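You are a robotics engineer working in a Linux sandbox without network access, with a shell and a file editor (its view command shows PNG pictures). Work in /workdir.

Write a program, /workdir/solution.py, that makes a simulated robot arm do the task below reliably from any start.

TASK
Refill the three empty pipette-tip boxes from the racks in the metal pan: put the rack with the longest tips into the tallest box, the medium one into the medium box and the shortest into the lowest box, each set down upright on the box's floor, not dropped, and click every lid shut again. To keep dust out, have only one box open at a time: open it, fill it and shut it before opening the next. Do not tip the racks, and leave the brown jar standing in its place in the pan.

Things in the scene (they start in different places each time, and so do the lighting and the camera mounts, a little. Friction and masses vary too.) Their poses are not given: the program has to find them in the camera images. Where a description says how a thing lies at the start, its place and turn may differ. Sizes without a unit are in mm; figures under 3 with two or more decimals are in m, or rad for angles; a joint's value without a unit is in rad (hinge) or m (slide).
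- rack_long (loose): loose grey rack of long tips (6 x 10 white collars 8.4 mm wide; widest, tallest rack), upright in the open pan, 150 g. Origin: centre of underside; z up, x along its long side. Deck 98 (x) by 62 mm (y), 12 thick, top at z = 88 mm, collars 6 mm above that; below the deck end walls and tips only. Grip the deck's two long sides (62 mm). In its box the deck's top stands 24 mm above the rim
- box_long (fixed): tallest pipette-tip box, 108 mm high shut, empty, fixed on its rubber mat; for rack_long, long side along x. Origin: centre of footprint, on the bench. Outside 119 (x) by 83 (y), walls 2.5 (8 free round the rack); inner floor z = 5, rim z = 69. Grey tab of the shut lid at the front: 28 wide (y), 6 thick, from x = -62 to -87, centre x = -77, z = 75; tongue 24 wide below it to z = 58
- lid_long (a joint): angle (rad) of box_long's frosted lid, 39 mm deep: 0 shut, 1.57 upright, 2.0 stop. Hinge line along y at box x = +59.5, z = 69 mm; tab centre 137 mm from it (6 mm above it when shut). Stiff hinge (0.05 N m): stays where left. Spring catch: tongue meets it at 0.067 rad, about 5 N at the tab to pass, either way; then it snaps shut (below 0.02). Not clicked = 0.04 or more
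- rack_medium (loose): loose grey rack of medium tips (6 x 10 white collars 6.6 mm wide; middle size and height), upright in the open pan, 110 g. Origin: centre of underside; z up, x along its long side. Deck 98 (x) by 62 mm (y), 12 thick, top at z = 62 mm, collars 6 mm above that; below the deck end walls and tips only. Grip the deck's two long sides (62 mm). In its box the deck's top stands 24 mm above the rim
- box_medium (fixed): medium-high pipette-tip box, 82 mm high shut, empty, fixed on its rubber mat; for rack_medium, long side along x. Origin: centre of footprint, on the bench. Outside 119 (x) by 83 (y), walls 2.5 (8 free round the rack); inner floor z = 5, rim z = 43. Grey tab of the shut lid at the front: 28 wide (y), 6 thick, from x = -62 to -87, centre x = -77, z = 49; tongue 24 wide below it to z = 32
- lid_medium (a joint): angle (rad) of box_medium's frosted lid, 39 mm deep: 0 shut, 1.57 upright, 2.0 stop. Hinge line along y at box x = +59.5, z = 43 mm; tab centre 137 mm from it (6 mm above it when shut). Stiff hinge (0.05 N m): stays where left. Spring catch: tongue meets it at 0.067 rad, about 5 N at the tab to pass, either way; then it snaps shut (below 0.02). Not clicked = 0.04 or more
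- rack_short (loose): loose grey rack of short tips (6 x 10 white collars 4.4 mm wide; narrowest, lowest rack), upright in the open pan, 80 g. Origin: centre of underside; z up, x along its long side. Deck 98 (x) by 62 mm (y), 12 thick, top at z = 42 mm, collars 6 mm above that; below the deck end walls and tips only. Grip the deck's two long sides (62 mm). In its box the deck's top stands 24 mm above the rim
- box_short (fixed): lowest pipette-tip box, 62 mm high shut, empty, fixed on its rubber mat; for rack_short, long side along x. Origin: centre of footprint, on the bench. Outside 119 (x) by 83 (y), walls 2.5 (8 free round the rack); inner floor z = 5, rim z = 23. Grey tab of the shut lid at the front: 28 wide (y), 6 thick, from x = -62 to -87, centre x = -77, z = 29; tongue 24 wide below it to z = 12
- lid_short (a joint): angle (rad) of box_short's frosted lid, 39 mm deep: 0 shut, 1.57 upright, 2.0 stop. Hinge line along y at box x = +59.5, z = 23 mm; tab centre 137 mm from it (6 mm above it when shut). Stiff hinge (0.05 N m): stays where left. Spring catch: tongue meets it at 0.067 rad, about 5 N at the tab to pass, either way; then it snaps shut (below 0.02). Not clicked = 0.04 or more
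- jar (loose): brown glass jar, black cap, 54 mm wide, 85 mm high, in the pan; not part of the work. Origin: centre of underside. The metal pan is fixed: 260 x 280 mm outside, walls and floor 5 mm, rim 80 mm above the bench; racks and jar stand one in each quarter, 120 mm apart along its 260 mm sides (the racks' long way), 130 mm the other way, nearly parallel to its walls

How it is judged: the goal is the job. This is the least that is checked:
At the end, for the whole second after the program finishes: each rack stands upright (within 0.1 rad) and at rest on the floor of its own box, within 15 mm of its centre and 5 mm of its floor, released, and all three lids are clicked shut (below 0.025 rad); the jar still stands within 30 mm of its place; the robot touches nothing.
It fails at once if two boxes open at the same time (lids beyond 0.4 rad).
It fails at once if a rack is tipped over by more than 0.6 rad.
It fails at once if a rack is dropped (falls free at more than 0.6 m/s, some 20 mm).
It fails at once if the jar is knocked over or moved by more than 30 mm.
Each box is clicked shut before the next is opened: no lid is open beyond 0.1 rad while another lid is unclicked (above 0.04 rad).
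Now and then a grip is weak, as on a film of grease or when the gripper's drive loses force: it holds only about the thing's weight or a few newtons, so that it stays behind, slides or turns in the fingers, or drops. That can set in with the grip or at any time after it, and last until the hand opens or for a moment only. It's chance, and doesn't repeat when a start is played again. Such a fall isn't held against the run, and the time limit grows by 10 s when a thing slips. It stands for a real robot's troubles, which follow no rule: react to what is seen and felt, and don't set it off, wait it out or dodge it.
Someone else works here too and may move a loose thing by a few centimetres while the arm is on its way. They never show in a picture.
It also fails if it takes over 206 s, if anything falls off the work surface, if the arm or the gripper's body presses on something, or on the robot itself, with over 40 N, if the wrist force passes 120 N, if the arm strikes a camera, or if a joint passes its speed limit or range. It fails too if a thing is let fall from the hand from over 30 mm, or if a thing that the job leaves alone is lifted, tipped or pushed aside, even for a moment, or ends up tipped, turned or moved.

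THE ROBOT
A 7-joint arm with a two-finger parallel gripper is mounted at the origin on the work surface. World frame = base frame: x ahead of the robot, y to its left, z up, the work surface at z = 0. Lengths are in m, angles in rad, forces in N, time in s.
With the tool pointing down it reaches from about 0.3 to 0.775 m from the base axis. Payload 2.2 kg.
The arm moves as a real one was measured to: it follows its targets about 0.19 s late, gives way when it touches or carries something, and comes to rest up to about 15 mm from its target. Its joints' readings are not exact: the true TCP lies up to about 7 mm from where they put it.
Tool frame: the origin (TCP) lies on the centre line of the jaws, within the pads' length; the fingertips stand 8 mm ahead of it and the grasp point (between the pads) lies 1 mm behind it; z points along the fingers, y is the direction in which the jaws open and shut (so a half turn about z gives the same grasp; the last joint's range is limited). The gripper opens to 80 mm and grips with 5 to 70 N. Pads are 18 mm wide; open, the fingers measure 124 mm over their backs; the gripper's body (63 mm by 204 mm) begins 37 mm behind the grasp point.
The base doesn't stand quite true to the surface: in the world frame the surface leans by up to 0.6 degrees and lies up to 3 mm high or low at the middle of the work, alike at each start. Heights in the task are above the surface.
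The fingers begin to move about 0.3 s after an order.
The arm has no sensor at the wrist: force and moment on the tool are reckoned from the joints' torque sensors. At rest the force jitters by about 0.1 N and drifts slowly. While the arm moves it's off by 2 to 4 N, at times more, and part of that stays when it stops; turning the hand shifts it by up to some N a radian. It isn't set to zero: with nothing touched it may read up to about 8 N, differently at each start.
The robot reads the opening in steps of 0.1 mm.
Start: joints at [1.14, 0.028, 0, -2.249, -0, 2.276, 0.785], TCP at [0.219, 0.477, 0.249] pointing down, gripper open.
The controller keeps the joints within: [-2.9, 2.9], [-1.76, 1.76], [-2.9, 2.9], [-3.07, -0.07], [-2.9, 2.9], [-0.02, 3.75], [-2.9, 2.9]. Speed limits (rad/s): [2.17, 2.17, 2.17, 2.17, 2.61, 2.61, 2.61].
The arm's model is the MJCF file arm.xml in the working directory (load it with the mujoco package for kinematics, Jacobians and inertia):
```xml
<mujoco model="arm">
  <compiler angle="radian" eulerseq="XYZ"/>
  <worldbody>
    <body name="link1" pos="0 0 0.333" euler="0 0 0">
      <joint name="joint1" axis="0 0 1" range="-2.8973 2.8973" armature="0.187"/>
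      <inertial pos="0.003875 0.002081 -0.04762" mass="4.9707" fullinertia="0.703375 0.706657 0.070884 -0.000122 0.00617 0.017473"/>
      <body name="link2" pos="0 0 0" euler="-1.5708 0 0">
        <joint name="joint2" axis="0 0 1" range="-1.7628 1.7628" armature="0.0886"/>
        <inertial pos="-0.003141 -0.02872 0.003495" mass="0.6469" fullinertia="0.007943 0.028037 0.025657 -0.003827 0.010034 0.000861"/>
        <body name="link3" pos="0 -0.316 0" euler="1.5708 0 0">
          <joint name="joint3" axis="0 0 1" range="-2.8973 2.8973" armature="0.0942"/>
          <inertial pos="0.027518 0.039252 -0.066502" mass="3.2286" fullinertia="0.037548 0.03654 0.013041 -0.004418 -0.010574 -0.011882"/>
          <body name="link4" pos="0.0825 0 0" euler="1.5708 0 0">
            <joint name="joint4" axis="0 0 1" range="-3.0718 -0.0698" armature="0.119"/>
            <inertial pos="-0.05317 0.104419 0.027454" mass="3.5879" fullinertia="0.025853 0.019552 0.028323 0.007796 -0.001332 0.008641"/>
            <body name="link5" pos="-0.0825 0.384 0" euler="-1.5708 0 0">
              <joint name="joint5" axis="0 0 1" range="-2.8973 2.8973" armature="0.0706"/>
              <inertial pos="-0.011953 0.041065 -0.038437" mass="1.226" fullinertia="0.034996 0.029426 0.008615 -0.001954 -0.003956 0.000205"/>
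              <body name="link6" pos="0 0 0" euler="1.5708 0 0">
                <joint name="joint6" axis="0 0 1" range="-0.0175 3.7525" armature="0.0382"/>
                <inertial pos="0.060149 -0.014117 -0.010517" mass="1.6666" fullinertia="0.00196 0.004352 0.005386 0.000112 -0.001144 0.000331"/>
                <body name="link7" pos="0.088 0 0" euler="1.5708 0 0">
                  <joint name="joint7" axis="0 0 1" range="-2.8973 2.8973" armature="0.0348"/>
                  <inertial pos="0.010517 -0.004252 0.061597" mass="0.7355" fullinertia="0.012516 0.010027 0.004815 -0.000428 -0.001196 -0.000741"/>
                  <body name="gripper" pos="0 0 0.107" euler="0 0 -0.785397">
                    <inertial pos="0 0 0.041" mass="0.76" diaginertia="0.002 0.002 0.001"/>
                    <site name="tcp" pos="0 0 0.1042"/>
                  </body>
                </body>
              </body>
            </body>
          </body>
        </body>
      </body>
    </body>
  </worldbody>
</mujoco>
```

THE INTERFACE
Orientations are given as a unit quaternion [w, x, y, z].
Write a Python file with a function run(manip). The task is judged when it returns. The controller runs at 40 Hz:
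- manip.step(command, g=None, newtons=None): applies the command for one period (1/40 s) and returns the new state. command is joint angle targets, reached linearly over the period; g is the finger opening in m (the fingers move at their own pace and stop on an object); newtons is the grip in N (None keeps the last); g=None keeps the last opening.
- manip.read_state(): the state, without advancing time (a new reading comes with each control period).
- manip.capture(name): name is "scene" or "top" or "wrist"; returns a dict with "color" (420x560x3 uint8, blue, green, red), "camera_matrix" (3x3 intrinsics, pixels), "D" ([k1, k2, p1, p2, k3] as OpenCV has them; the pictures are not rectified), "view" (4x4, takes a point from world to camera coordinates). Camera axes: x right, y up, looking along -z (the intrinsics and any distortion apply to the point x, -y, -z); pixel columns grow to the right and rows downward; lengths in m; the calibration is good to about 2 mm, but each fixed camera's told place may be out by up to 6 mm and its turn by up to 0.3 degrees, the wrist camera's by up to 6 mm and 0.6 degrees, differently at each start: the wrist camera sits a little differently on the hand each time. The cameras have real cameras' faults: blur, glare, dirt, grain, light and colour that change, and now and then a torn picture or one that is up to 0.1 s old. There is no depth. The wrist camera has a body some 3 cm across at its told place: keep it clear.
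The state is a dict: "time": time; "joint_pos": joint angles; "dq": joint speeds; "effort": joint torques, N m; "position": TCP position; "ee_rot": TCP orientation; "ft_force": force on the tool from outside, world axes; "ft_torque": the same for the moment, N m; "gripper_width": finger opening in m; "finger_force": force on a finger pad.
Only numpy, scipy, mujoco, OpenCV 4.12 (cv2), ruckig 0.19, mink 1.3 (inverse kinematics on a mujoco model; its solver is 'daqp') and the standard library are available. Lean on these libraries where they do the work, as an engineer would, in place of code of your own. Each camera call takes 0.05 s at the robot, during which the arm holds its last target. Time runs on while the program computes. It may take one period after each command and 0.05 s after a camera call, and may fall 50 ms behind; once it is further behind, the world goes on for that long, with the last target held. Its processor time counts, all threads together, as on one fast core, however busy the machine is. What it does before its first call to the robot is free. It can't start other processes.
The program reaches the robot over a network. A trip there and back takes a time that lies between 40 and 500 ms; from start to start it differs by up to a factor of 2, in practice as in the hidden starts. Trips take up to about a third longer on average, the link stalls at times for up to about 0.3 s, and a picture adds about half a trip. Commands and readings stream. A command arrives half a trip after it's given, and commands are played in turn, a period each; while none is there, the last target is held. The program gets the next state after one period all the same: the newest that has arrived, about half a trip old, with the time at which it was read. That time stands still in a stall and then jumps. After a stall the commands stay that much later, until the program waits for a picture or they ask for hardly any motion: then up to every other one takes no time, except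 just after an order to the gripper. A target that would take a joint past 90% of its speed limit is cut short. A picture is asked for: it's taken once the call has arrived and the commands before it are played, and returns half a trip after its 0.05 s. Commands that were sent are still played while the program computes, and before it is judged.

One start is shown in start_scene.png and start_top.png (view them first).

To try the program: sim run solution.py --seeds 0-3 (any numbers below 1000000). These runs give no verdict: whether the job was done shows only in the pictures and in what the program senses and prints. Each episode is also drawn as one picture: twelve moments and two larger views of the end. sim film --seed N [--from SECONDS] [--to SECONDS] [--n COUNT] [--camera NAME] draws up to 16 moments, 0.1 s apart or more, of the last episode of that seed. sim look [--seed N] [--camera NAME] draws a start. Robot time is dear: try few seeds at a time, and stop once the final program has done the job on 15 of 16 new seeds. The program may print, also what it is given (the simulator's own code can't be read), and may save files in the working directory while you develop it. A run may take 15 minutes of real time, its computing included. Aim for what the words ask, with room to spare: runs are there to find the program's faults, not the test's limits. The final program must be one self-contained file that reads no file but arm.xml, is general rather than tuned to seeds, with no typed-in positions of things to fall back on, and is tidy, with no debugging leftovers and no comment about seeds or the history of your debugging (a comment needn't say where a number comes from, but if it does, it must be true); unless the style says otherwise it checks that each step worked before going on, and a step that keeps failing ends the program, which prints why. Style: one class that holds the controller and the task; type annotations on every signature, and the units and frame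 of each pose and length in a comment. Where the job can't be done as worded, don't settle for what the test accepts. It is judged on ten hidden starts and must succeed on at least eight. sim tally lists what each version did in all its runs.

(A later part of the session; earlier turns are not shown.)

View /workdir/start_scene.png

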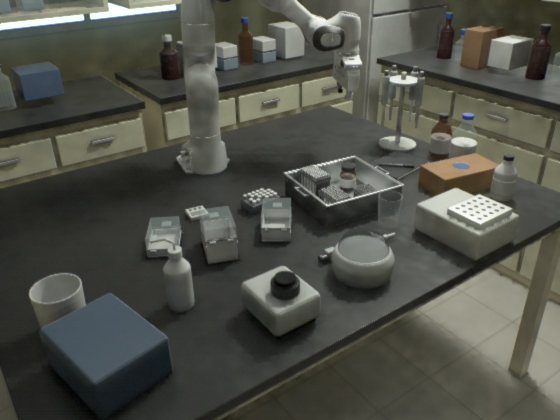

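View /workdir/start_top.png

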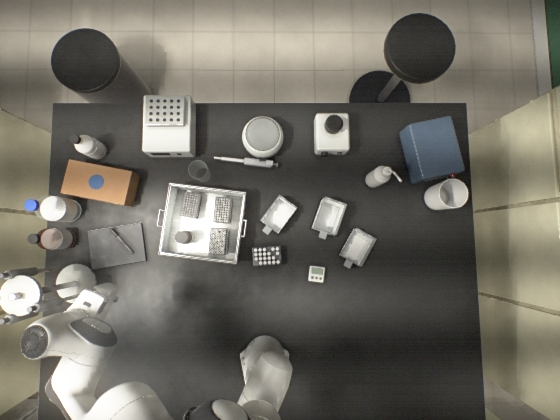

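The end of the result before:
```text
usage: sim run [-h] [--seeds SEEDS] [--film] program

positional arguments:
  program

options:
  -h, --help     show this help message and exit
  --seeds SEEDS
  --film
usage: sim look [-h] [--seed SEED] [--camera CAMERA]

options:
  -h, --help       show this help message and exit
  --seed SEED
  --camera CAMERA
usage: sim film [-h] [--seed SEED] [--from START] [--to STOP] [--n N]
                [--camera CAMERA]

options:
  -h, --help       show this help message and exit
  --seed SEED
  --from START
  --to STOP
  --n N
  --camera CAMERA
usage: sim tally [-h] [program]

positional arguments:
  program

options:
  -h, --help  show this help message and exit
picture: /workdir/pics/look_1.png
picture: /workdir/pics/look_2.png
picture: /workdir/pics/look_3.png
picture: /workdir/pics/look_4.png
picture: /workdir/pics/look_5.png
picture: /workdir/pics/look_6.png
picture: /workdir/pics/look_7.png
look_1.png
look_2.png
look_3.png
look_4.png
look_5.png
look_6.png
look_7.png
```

```bash
cd /workdir; python -c "
import cv2,numpy as np
ims=[cv2.imread(f'pics/look_{i}.png') for i in range(1,8)]
print([i.shape for i in ims])
cv2.imwrite('m.png',np.vstack([np.hstack(ims[0:3]),np.hstack(ims[3:6])]))
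"
```

View /workdir/m.png

View /workdir/pics/look_7.png

```text
[(420, 560, 3), (420, 560, 3), (420, 560, 3), (420, 560, 3), (420, 560, 3), (420, 560, 3), (420, 560, 3)]
```

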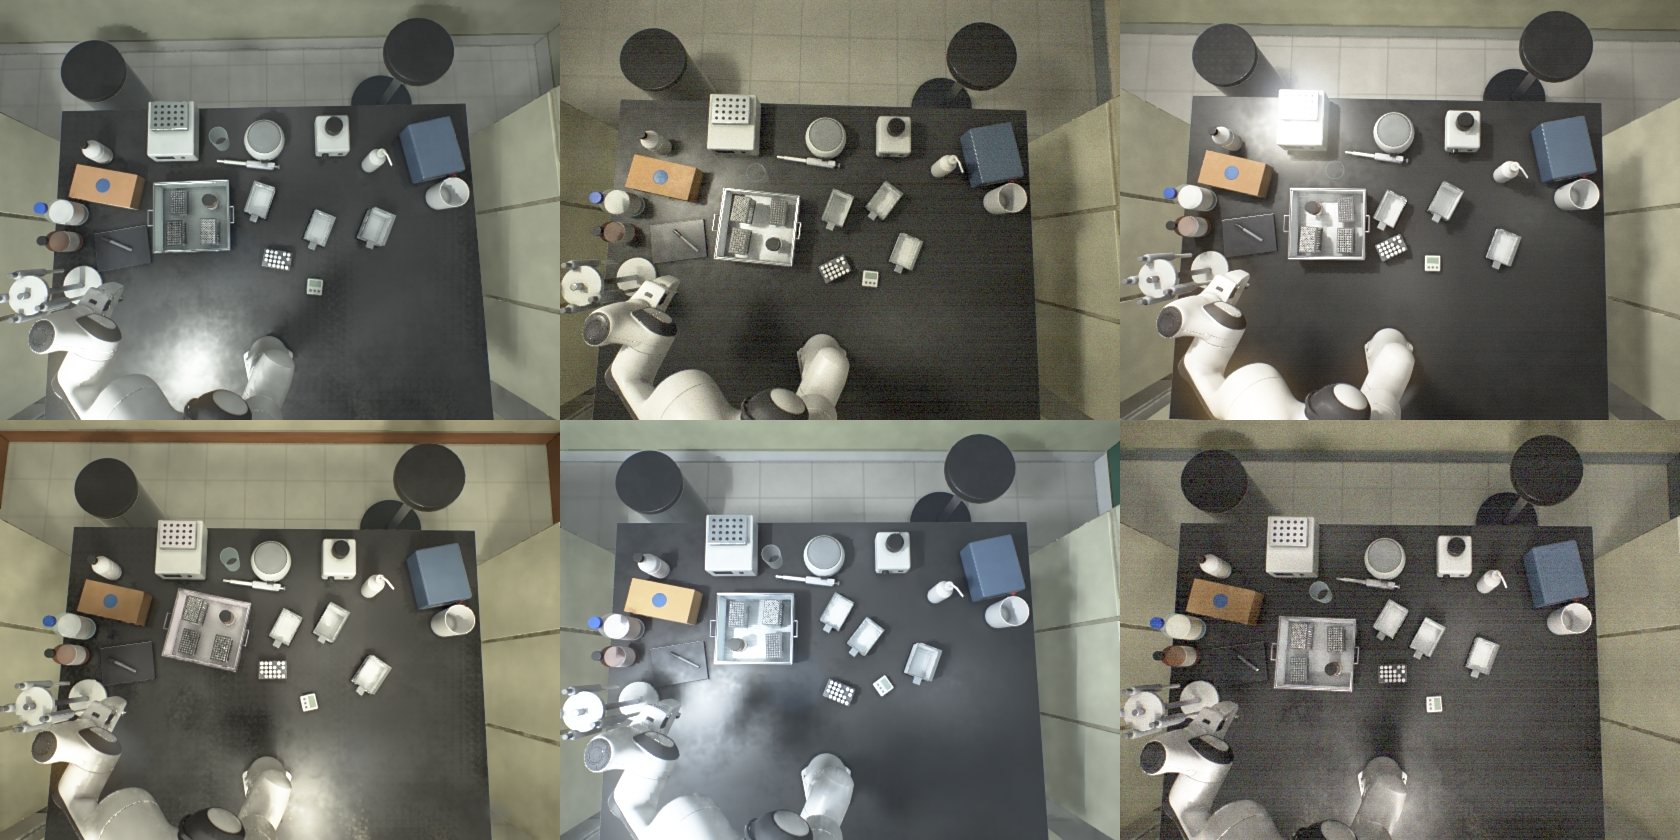

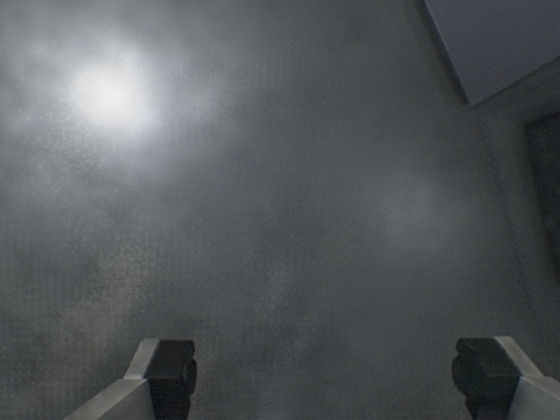

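```bash
cd /workdir; mkdir -p data; cat > ex0.py <<'E'
import numpy as np, pickle, time
np.set_printoptions(precision=4,suppress=True)
def run(manip):
    s=manip.read_state(); print(s)
    from scipy.spatial.transform import Rotation as R
    for n in ['scene','top','wrist']:
        c=manip.capture(n); print(n,c['camera_matrix'],c['D'],np.linalg.inv(c['view']),c.keys(), manip.read_state()['time'])
    T=np.eye(4);T[:3,3]=s['position'];T[:3,:3]=R.from_quat(s['ee_rot'],scalar_first=True).as_matrix()
    print(np.linalg.inv(T)@np.linalg.inv(c['view']))
    for i in range(10):
        print(manip.step(s['joint_pos'])['time'])
    print([a for a in dir(manip) if a[0]!='_'])
E
time sim run ex0.py --seeds 0-1
```

```text
seed 0: ran (2.33 s)
  peaks (forces smoothed over 0.04 s; joint_speed as a share of its limit): {'wrist_N': 0.11, 'joint_speed': 0.01}
  printed:
    {'time': 0.0, 'joint_pos': array([ 1.1399,  0.0307,  0.0001, -2.2492, -0.    ,  2.2761,  0.7854]), 'dq': array([-0.0027, -0.0013, -0.0022, -0.0002,  0.0012,  0.0043,  0.0007]), 'effort': array([  0.9587, -31.9153,   1.0429,  21.5866,   0.7118,   1.7552,
            -0.1221]), 'position': array([0.219 , 0.4766, 0.2473]), 'ee_rot': array([ 0.0011,  0.8419,  0.5396, -0.0016]), 'ft_force': array([ 2.791 ,  3.1309, -5.1017]), 'ft_torque': array([ 0.3841, -0.6804, -0.2083]), 'finger_force': 0.0, 'gripper_width': 0.080496}
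    scene [[532.7233   0.     273.2817]
     [  0.     532.2683 204.4133]
     [  0.       0.       1.    ]] [0. 0. 0. 0. 0.] [[ 0.5781 -0.4027  0.7097  1.6421]
     [ 0.8159  0.2774 -0.5072 -0.8499]
     [ 0.0073  0.8723  0.4889  0.8431]
     [ 0.      0.      0.      1.    ]] dict_keys(['color', 'camera_matrix', 'D', 'view']) 0.1667
    top [[305.865    0.     279.6633]
     [  0.     305.865  215.7883]
     [  0.       0.       1.    ]] [0. 0. 0. 0. 0.] [[-0.0074  0.9949 -0.101   0.4128]
     [-1.     -0.0072  0.002  -0.0595]
     [ 0.0013  0.101   0.9949  1.2043]
     [ 0.      0.      0.      1.    ]] dict_keys(['color', 'camera_matrix', 'D', 'view']) 0.4083
    wrist [[378.35    0.    280.375]
     [  0.    378.175 209.85 ]
     [  0.      0.      1.   ]] [-0.028   0.0185  0.      0.      0.    ] [[ 0.9081  0.3867  0.161   0.2368]
     [-0.4188  0.8382  0.3494  0.5622]
     [ 0.0002 -0.3847  0.923   0.331 ]
     [ 0.      0.      0.      1.    ]] dict_keys(['color', 'camera_matrix', 'D', 'view']) 0.625
    [[-0.0014  0.9245  0.3811  0.0849]
     [ 1.      0.0013  0.0004 -0.0196]
     [-0.0002  0.3811 -0.9245 -0.084 ]
     [ 0.      0.      0.      1.    ]]
    0.65
    0.7083
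    0.7167
    0.7167
    0.775
    0.8
    0.8167
    0.8417
    0.8583
    0.8833
    ['MotionError', 'capture', 'read_state', 'step']
seed 1: ran (2.33 s)
  peaks (forces smoothed over 0.04 s; joint_speed as a share of its limit): {'wrist_N': 0.11, 'joint_speed': 0.01}
  printed:
    {'time': 0.0, 'joint_pos': array([ 1.1399,  0.0308,  0.0001, -2.2492,  0.    ,  2.2761,  0.7854]), 'dq': array([-0.0023, -0.0003,  0.0029,  0.0022,  0.0015,  0.0023,  0.0015]), 'effort': array([  1.2823, -30.6194,   1.3653,  23.2953,   0.4039,   3.1831,
            -0.1531]), 'position': array([0.219 , 0.4766, 0.2473]), 'ee_rot': array([ 0.0011,  0.8419,  0.5396, -0.0016]), 'ft_force': array([-0.1508, -4.5772, -1.3585]), 'ft_torque': array([-0.2083,  0.0721, -0.2365]), 'finger_force': 0.0, 'gripper_width': 0.080496}
    scene [[532.7233   0.     273.2817]
     [  0.     532.2683 204.4133]
     [  0.       0.       1.    ]] [0. 0. 0. 0. 0.] [[ 0.5882 -0.3864  0.7104  1.6451]
     [ 0.8086  0.2673 -0.5241 -0.8713]
     [ 0.0126  0.8827  0.4697  0.8047]
     [ 0.      0.      0.      1.    ]] dict_keys(['color', 'camera_matrix', 'D', 'view']) 0.1833
    top [[305.865    0.     279.6633]
     [  0.     305.865  215.7883]
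     [  0.       0.       1.    ]] [0. 0. 0. 0. 0.] [[-0.0201  0.9937 -0.1105  0.3952]
     [-0.9998 -0.0204 -0.0014 -0.049 ]
     [-0.0037  0.1105  0.9939  1.2253]
     [ 0.      0.      0.      1.    ]] dict_keys(['color', 'camera_matrix', 'D', 'view']) 0.3833
    wrist [[378.35    0.    280.375]
     [  0.    378.175 209.85 ]
     [  0.      0.      1.   ]] [-0.028   0.0185  0.      0.      0.    ] [[ 0.9081  0.3867  0.161   0.2368]
     [-0.4188  0.8382  0.3494  0.5622]
     [ 0.0002 -0.3847  0.923   0.331 ]
     [ 0.      0.      0.      1.    ]] dict_keys(['color', 'camera_matrix', 'D', 'view']) 0.6083
    [[-0.0014  0.9245  0.3811  0.0849]
     [ 1.      0.0013  0.0004 -0.0196]
     [-0.0002  0.3811 -0.9245 -0.084 ]
     [ 0.      0.      0.      1.    ]]
    0.6333
    0.6583
    0.7167
    0.7417
    0.7667
    0.8
    0.825
    0.825
    0.85
    0.875
    ['MotionError', 'capture', 'read_state', 'step']
seed 0 drawn, picture: /workdir/pics/film_2_0.png
seed 1 drawn, picture: /workdir/pics/film_2_1.png
2 run

real	0m12.122s
user	0m0.050s
sys	0m0.008s
```

```bash
cd /workdir; cat > core.py <<'E'
import numpy as np, mujoco, mink, ruckig, pickle
from scipy.spatial.transform import Rotation as R
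np.set_printoptions(precision=4,suppress=True,linewidth=160)
DT=0.025
class Arm:
    def __init__(s,manip):
        s.m=mujoco.MjModel.from_xml_path('arm.xml'); s.d=mujoco.MjData(s.m); s.manip=manip
        s.cfg=mink.Configuration(s.m)
        s.task=mink.FrameTask('tcp','site',1.0,0.5,lm_damping=1e-3)
        s.post=mink.PostureTask(s.m,cost=np.array([0,0,1e-2,0,0,0,0.]))
        s.post.set_target(np.zeros(7))
        s.lim=[mink.ConfigurationLimit(s.m,min_distance_from_limits=0.08)]
        s.log=[];s.pics=[]
        s.st=manip.read_state(); s.q=np.array(s.st['joint_pos'])
    def fk(s,q):
        s.d.qpos[:]=q; mujoco.mj_kinematics(s.m,s.d)
        return s.d.site_xpos[0].copy(), s.d.site_xmat[0].reshape(3,3).copy()
    def ik(s,p,yaw,q0=None):
        Rm=(R.from_euler('z',yaw)*R.from_euler('x',np.pi)).as_matrix()
        if q0 is None:
            a=np.arctan2(p[1],p[0]); q0=np.array([a,0,0,-2.2,0,2.2,np.clip(0.785+a-yaw,-2.8,2.8)])
        s.cfg.update(q0); s.task.set_target(mink.SE3.from_rotation_and_translation(mink.SO3.from_matrix(Rm),np.array(p,float)))
        for i in range(30):
            v=mink.solve_ik(s.cfg,[s.task,s.post],1.0,'daqp',1e-6,limits=s.lim); s.cfg.integrate_inplace(v,1.0)
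            if np.abs(v).max()<1e-4:break
        return s.cfg.q.copy()
    def step(s,q,g=None,n=None):
        s.st=s.manip.step(q,g,n); s.q=np.array(q); s.log.append((s.q.copy(),s.st)); return s.st
    def hold(s,t,g=None,n=None):
        for i in range(int(t/DT)): s.step(s.q,g if i==0 else None,n)
    def movej(s,q,v=1.0,a=2.5):
        inp=ruckig.InputParameter(7); inp.current_position=list(s.q); inp.target_position=list(q)
        inp.max_velocity=[v]*6+[v*1.8]; inp.max_acceleration=[a]*6+[2*a]; inp.max_jerk=[20]*7; inp.synchronization=ruckig.Synchronization.Phase
        tr=ruckig.Trajectory(7); ruckig.Ruckig(7).calculate(inp,tr)
        for t in np.arange(DT,tr.duration+DT,DT): s.step(np.array(tr.at_time(min(t,tr.duration))[0]))
    def snap(s,n,tag=''):
        c=s.manip.capture(n); s.st=s.manip.read_state(); s.pics.append(dict(c,name=n,tag=tag,st=s.st)); return c
E
cat > ex1_body.py <<'E'
def run(manip):
    import os,glob
    a=Arm(manip)
    a.snap('top');a.snap('scene');a.snap('wrist')
    views=[(0.42,0.22,0.28),(0.42,0.22,0.17),(0.45,-0.03,0.17),(0.45,-0.03,0.28),(0.42,-0.18,0.28),(0.42,-0.18,0.17),(0.36,-0.33,0.17),(0.36,-0.33,0.28)]
    for i,p in enumerate(views):
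        yaw=np.pi+(0 if i<2 else -0.4)
        q=a.ik(p,yaw); a.movej(q); a.hold(0.8)
        print(p,(a.st['position']-p)*1e3,a.st['joint_pos']-q,a.st['ft_force'])
        a.snap('wrist',str(i))
    for g in (0.04,0.0):
        a.hold(1.3,g); a.snap('wrist','g')
    a.hold(1.3,0.08)
    n=len(glob.glob('data/e1_*'))
    pickle.dump((a.log,a.pics),open(f'data/e1_{os.getpid()}_{int(a.pics[0]["view"][0,3]*1e6)}.pkl','wb'))
E
cat core.py ex1_body.py > ex1.py; time sim run ex1.py --seeds 0-2; ls data
```

```text
seed 0: ran (23.14 s, 0.07 s of it while the program computed)
  peaks (forces smoothed over 0.04 s; joint_speed as a share of its limit): {'wrist_N': 2.22, 'joint_speed': 0.69}
  printed:
    (0.42, 0.22, 0.28) [ 5.5588  3.444  -6.9665] [ 0.0039  0.0282 -0.003   0.011   0.      0.0185  0.0156] [-1.682  -0.9526 -6.064 ]
    (0.42, 0.22, 0.17) [-2.412  -0.8099 -6.1319] [ 0.0039  0.0152 -0.003   0.0058  0.     -0.013   0.0154] [-4.1942 -2.4098 -5.5923]
    (0.45, -0.03, 0.17) [ 1.6894 -1.8333 -6.0029] [ 0.0009  0.0276 -0.0047  0.0221  0.     -0.0201  0.0012] [-3.3489  0.5278 -5.9449]
    (0.45, -0.03, 0.28) [ 2.5162 -1.7728 -3.0848] [ 0.0009  0.0087 -0.0047 -0.0016  0.      0.0176  0.0012] [-4.2435 -1.1395 -6.0508]
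    (0.42, -0.18, 0.28) [-3.5587  0.4941 -4.8012] [ 0.0005 -0.0052 -0.0027 -0.0199  0.      0.0182  0.0129] [-4.1728  0.6521 -5.554 ]
    (0.42, -0.18, 0.17) [-2.8738  0.1225 -5.4984] [ 0.0005  0.0142 -0.0027  0.0061  0.     -0.0155  0.0129] [-2.3736  0.6488 -4.5996]
    (0.36, -0.33, 0.17) [-3.9055  2.8339 -3.0446] [ 0.0006 -0.0046 -0.0017 -0.0162  0.      0.0101  0.0117] [-3.5335 -0.3864 -6.555 ]
    (0.36, -0.33, 0.28) [ 0.8866 -1.5182 -2.9274] [ 0.0006  0.0058 -0.0017 -0.0032  0.      0.0152  0.0117] [-1.9878  0.3462 -7.3185]
seed 1: ran (23.32 s, 0.07 s of it while the program computed)
  peaks (forces smoothed over 0.04 s; joint_speed as a share of its limit): {'wrist_N': 2.23, 'joint_speed': 0.69}
  printed:
    (0.42, 0.22, 0.28) [ 5.5569  3.444  -6.9655] [ 0.0039  0.0282 -0.003   0.011   0.      0.0185  0.0157] [-0.706   3.2804 -1.0867]
    (0.42, 0.22, 0.17) [-2.4697 -0.8384 -6.2938] [ 0.0039  0.0155 -0.003   0.0056  0.     -0.0126  0.0154] [0.1206 0.8547 0.3433]
    (0.45, -0.03, 0.17) [ 1.6894 -1.8691 -6.0091] [ 0.0007  0.0276 -0.0045  0.0221  0.     -0.0201  0.0012] [ 1.407  -0.6666 -1.2995]
    (0.45, -0.03, 0.28) [ 2.4366 -1.8062 -3.027 ] [ 0.0007  0.0084 -0.0045 -0.0018  0.      0.0174  0.0012] [ 1.1783  0.631  -2.0117]
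    (0.42, -0.18, 0.28) [-3.5193  0.8103 -4.748 ] [ 0.0022 -0.0056 -0.0038 -0.0201  0.      0.018   0.0141] [ 3.3074  2.0495 -1.8813]
    (0.42, -0.18, 0.17) [-2.9076  0.4464 -5.9286] [ 0.0022  0.0149 -0.0038  0.0056  0.     -0.0145  0.0139] [ 0.8233  0.7738 -0.606 ]
    (0.36, -0.33, 0.17) [-3.867   2.7709 -3.0762] [ 0.0006 -0.0046 -0.0017 -0.0165  0.      0.0111  0.012 ] [ 0.4778  0.7174 -0.9416]
    (0.36, -0.33, 0.28) [ 1.0282 -1.6778 -3.0888] [ 0.0006  0.0064 -0.0017 -0.0031  0.      0.0162  0.012 ] [-0.2879  0.5892 -0.9239]
seed 2: ran (22.93 s)
  peaks (forces smoothed over 0.04 s; joint_speed as a share of its limit): {'wrist_N': 2.1, 'joint_speed': 0.69}
  printed:
    (0.42, 0.22, 0.28) [ 5.5481  3.4589 -6.9691] [ 0.0038  0.0282 -0.0029  0.011   0.      0.0185  0.0156] [ 0.3093 -0.0552 -5.522 ]
    (0.42, 0.22, 0.17) [-2.4752 -0.8269 -6.2272] [ 0.0038  0.0153 -0.0029  0.0056  0.     -0.0128  0.0154] [ 0.1946  0.1007 -4.0166]
    (0.45, -0.03, 0.17) [ 1.6975 -1.8053 -6.0137] [ 0.0009  0.0277 -0.0047  0.0221  0.     -0.0201  0.0019] [-1.7693  0.7928 -4.4185]
    (0.45, -0.03, 0.28) [ 2.4419 -1.7456 -3.0292] [ 0.0009  0.0084 -0.0047 -0.0017  0.      0.0174  0.0019] [ 1.2457 -0.432  -5.5114]
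    (0.42, -0.18, 0.28) [-3.5823  0.5041 -4.7856] [ 0.0005 -0.0053 -0.0028 -0.0199  0.      0.018   0.0129] [ 0.7816 -0.755  -5.5045]
    (0.42, -0.18, 0.17) [-2.9885  0.1759 -5.9951] [ 0.0005  0.0151 -0.0028  0.0057  0.     -0.0145  0.0129] [-1.9872 -1.276  -3.4548]
    (0.36, -0.33, 0.17) [-3.8631  2.7696 -3.0687] [ 0.0006 -0.0046 -0.0017 -0.0165  0.      0.0111  0.0122] [-0.7252  0.778  -5.3556]
    (0.36, -0.33, 0.28) [ 0.8701 -1.5351 -2.9273] [ 0.0006  0.0058 -0.0017 -0.0032  0.      0.0152  0.0122] [ 0.2046 -0.0198 -6.3314]
seed 0 drawn, picture: /workdir/pics/film_5_0.png
seed 1 drawn, picture: /workdir/pics/film_5_1.png
seed 2 drawn, picture: /workdir/pics/film_5_2.png
3 run
e1_2871_-58027.pkl
e1_2872_-69304.pkl
e1_2873_-36515.pkl

real	0m31.214s
user	0m0.024s
sys	0m0.023s
```

```bash
cd /workdir; cat > mont.py <<'E'
import pickle,sys,cv2,numpy as np
def mont(ims,n=3,out='m.png'):
    ims=list(ims)
    while len(ims)%n: ims.append(ims[0]*0)
    cv2.imwrite(out,np.vstack([np.hstack(ims[i:i+n]) for i in range(0,len(ims),n)]))
if __name__=='__main__':
    log,pics=pickle.load(open(sys.argv[1],'rb'))[:2]
    mont([p['color'] for p in pics if p['name']=='wrist'][1:],3,sys.argv[2])
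E
python mont.py data/e1_2871* m.png; python mont.py data/e1_2873* m2.png
```

View /workdir/m.png

View /workdir/m2.png

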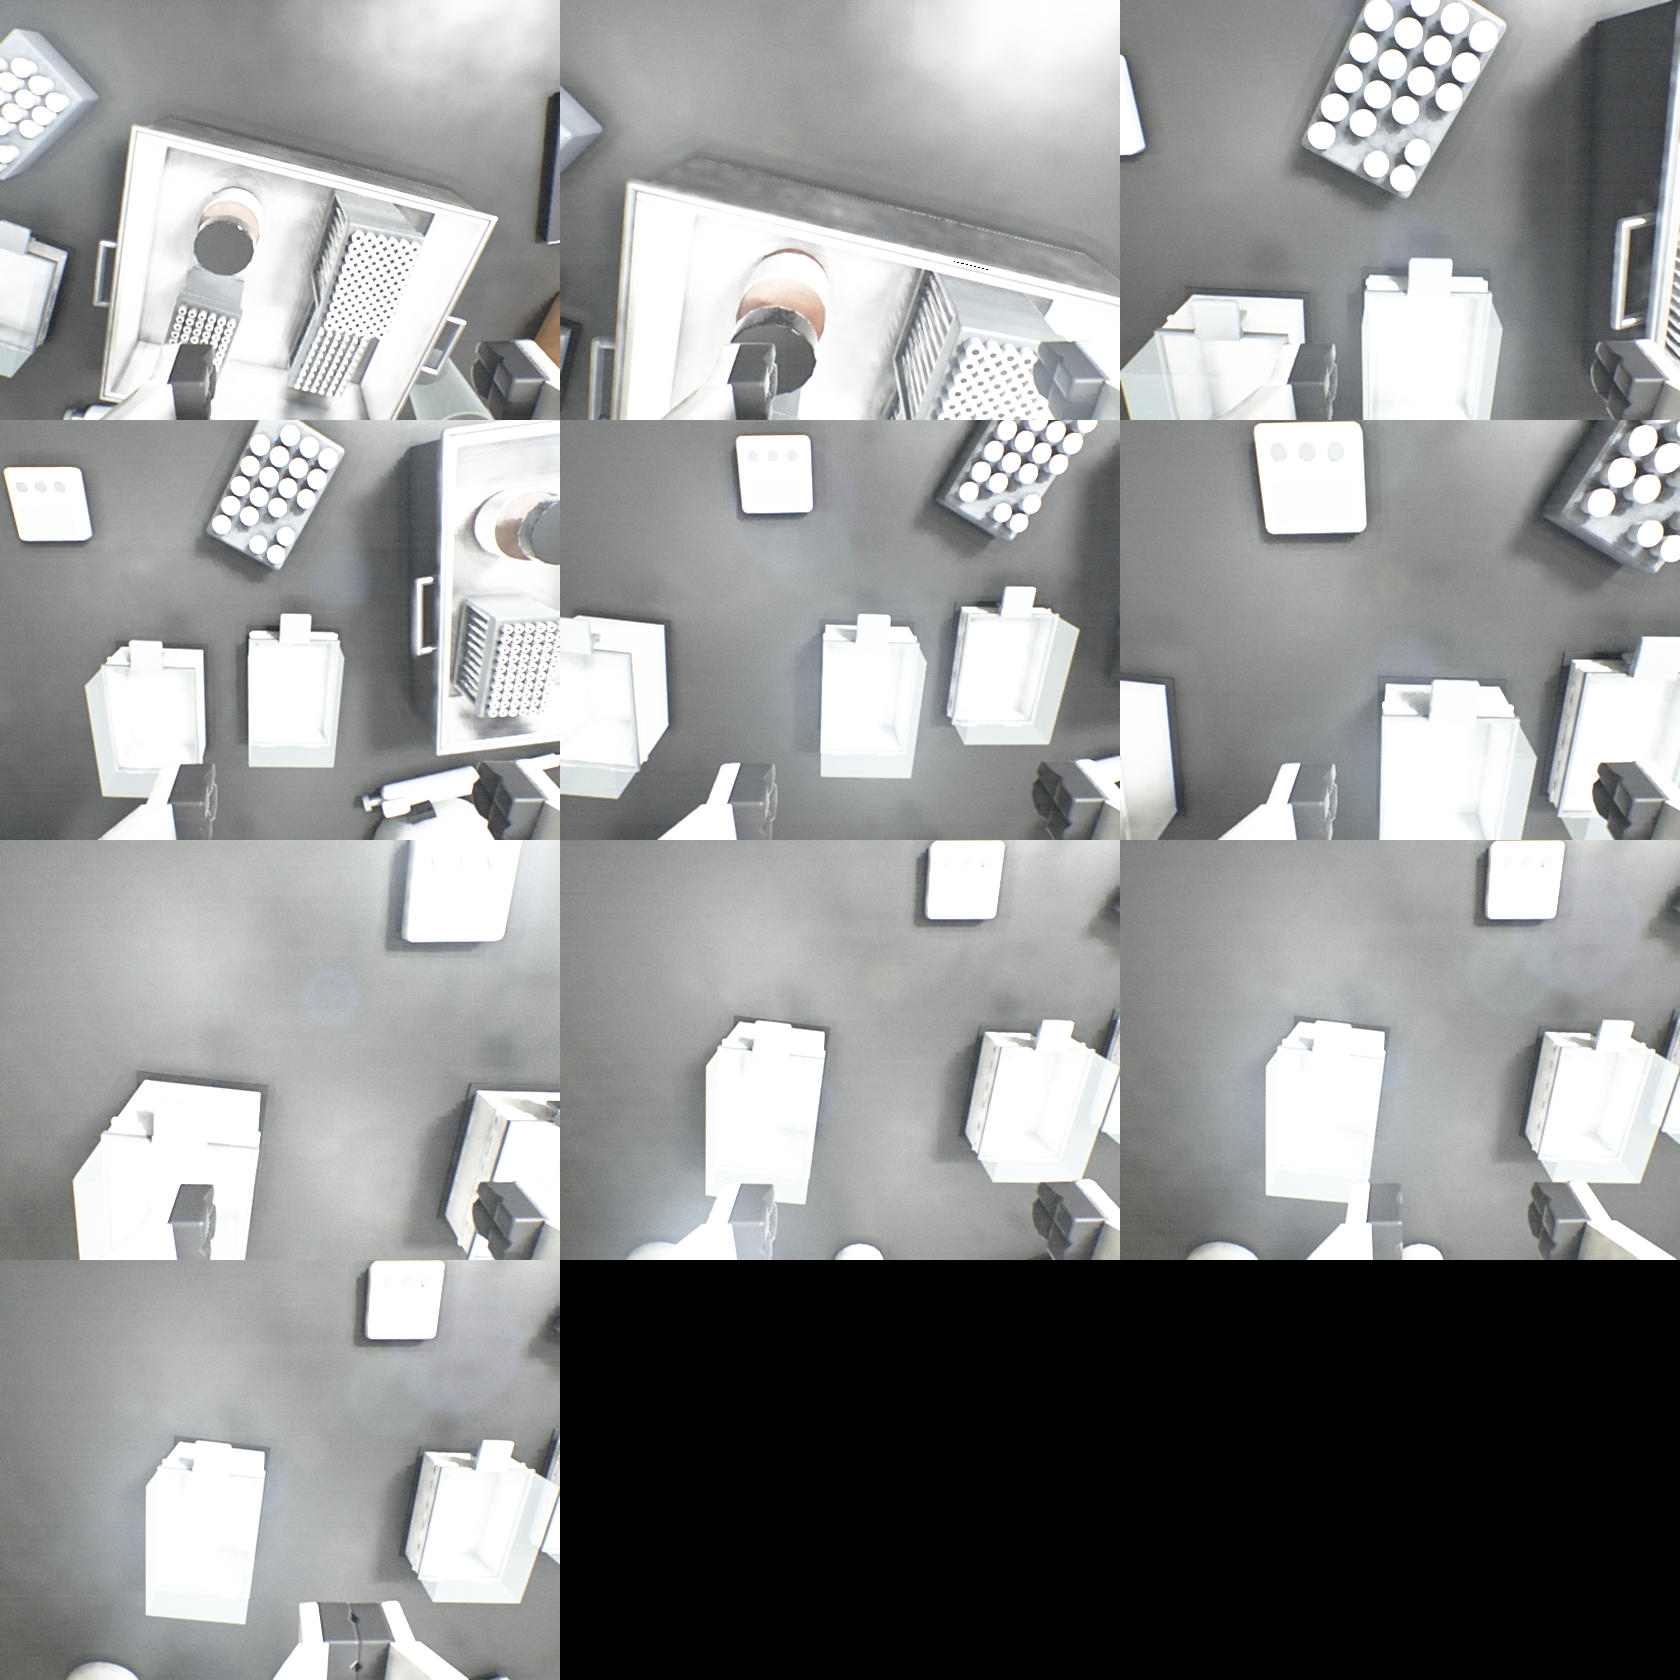

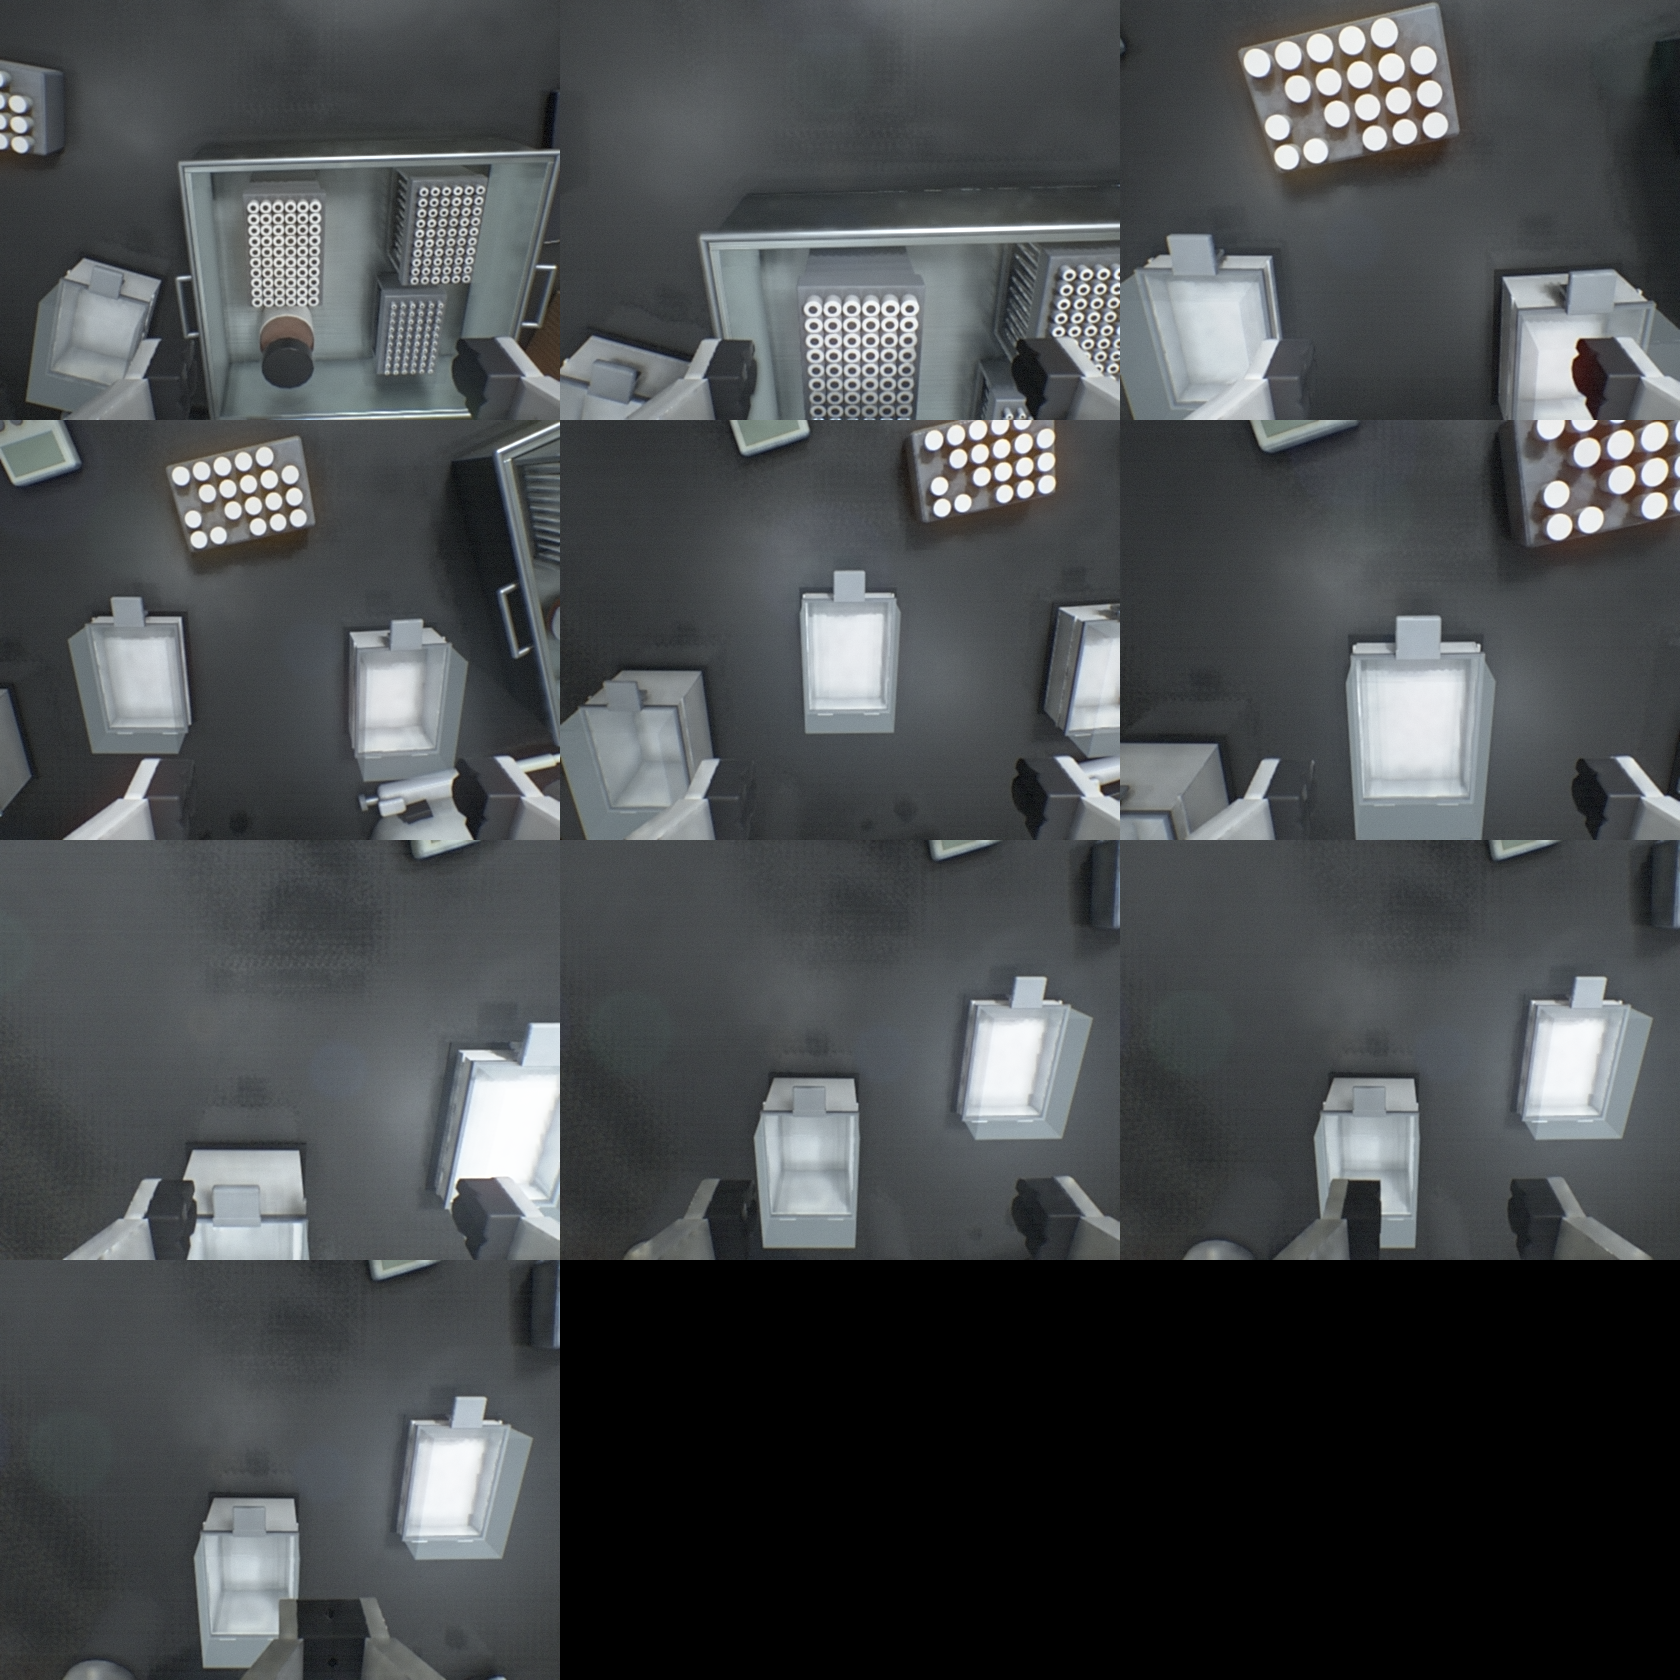

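```bash
cd /workdir; python mont.py data/e1_2872* m.png; cat > plot.py <<'E'
import cv2,numpy as np
def plot(panels,t,out='p.png',W=1600,H=170):
    ims=[]
    cols=[(255,0,0),(0,140,0),(0,0,255),(160,0,160),(0,160,160),(90,90,90),(200,140,0)]
    for name,Y in panels:
        Y=np.array(Y,float).reshape(len(t),-1); im=np.full((H,W,3),255,np.uint8)
        lo,hi=np.nanmin(Y),np.nanmax(Y); hi+=1e-9
        X=(t-t[0])/(t[-1]-t[0])*(W-1)
        st=1 if t[-1]-t[0]<60 else 5
        for k in range(int(t[0])+1,int(t[-1])+1):
            if k%st: continue
            x=int((k-t[0])/(t[-1]-t[0])*(W-1)); cv2.line(im,(x,0),(x,H),(230,230,230)); cv2.putText(im,str(k),(x,H-2),0,.35,(0,0,0))
        if lo<0<hi: y=int(H-5-(0-lo)/(hi-lo)*(H-10)); cv2.line(im,(0,y),(W,y),(180,180,180))
        for j in range(Y.shape[1]):
            cv2.polylines(im,[np.c_[X,H-5-(Y[:,j]-lo)/(hi-lo)*(H-10)].astype(np.int32)],False,cols[j%7],1,cv2.LINE_AA)
        cv2.putText(im,f'{name} [{lo:.4g},{hi:.4g}]',(5,14),0,.5,(0,0,0)); im[-1]=0; ims.append(im)
    cv2.imwrite(out,np.vstack(ims))
E
python -c "
import pickle,glob,numpy as np
from plot import plot
log,_=pickle.load(open(glob.glob('data/e1_2873*')[0],'rb'))
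c=np.array([l[0] for l in log]);q=np.array([l[1]['joint_pos'] for l in log]);t=np.array([l[1]['time'] for l in log]);f=np.array([l[1]['ft_force'] for l in log])
tt=np.arange(len(t))*.025
plot([(f'j{j+1}',np.c_[c[:,j],q[:,j]]) for j in (0,1,3,5)]+[('err',(np.roll(c,12,0)-q)[:,[0,1,3,5]].clip(-.05,.05)),('f',f),('w',[l[1]['gripper_width'] for l in log])],tt)
"
```

View /workdir/p.png

View /workdir/m.png

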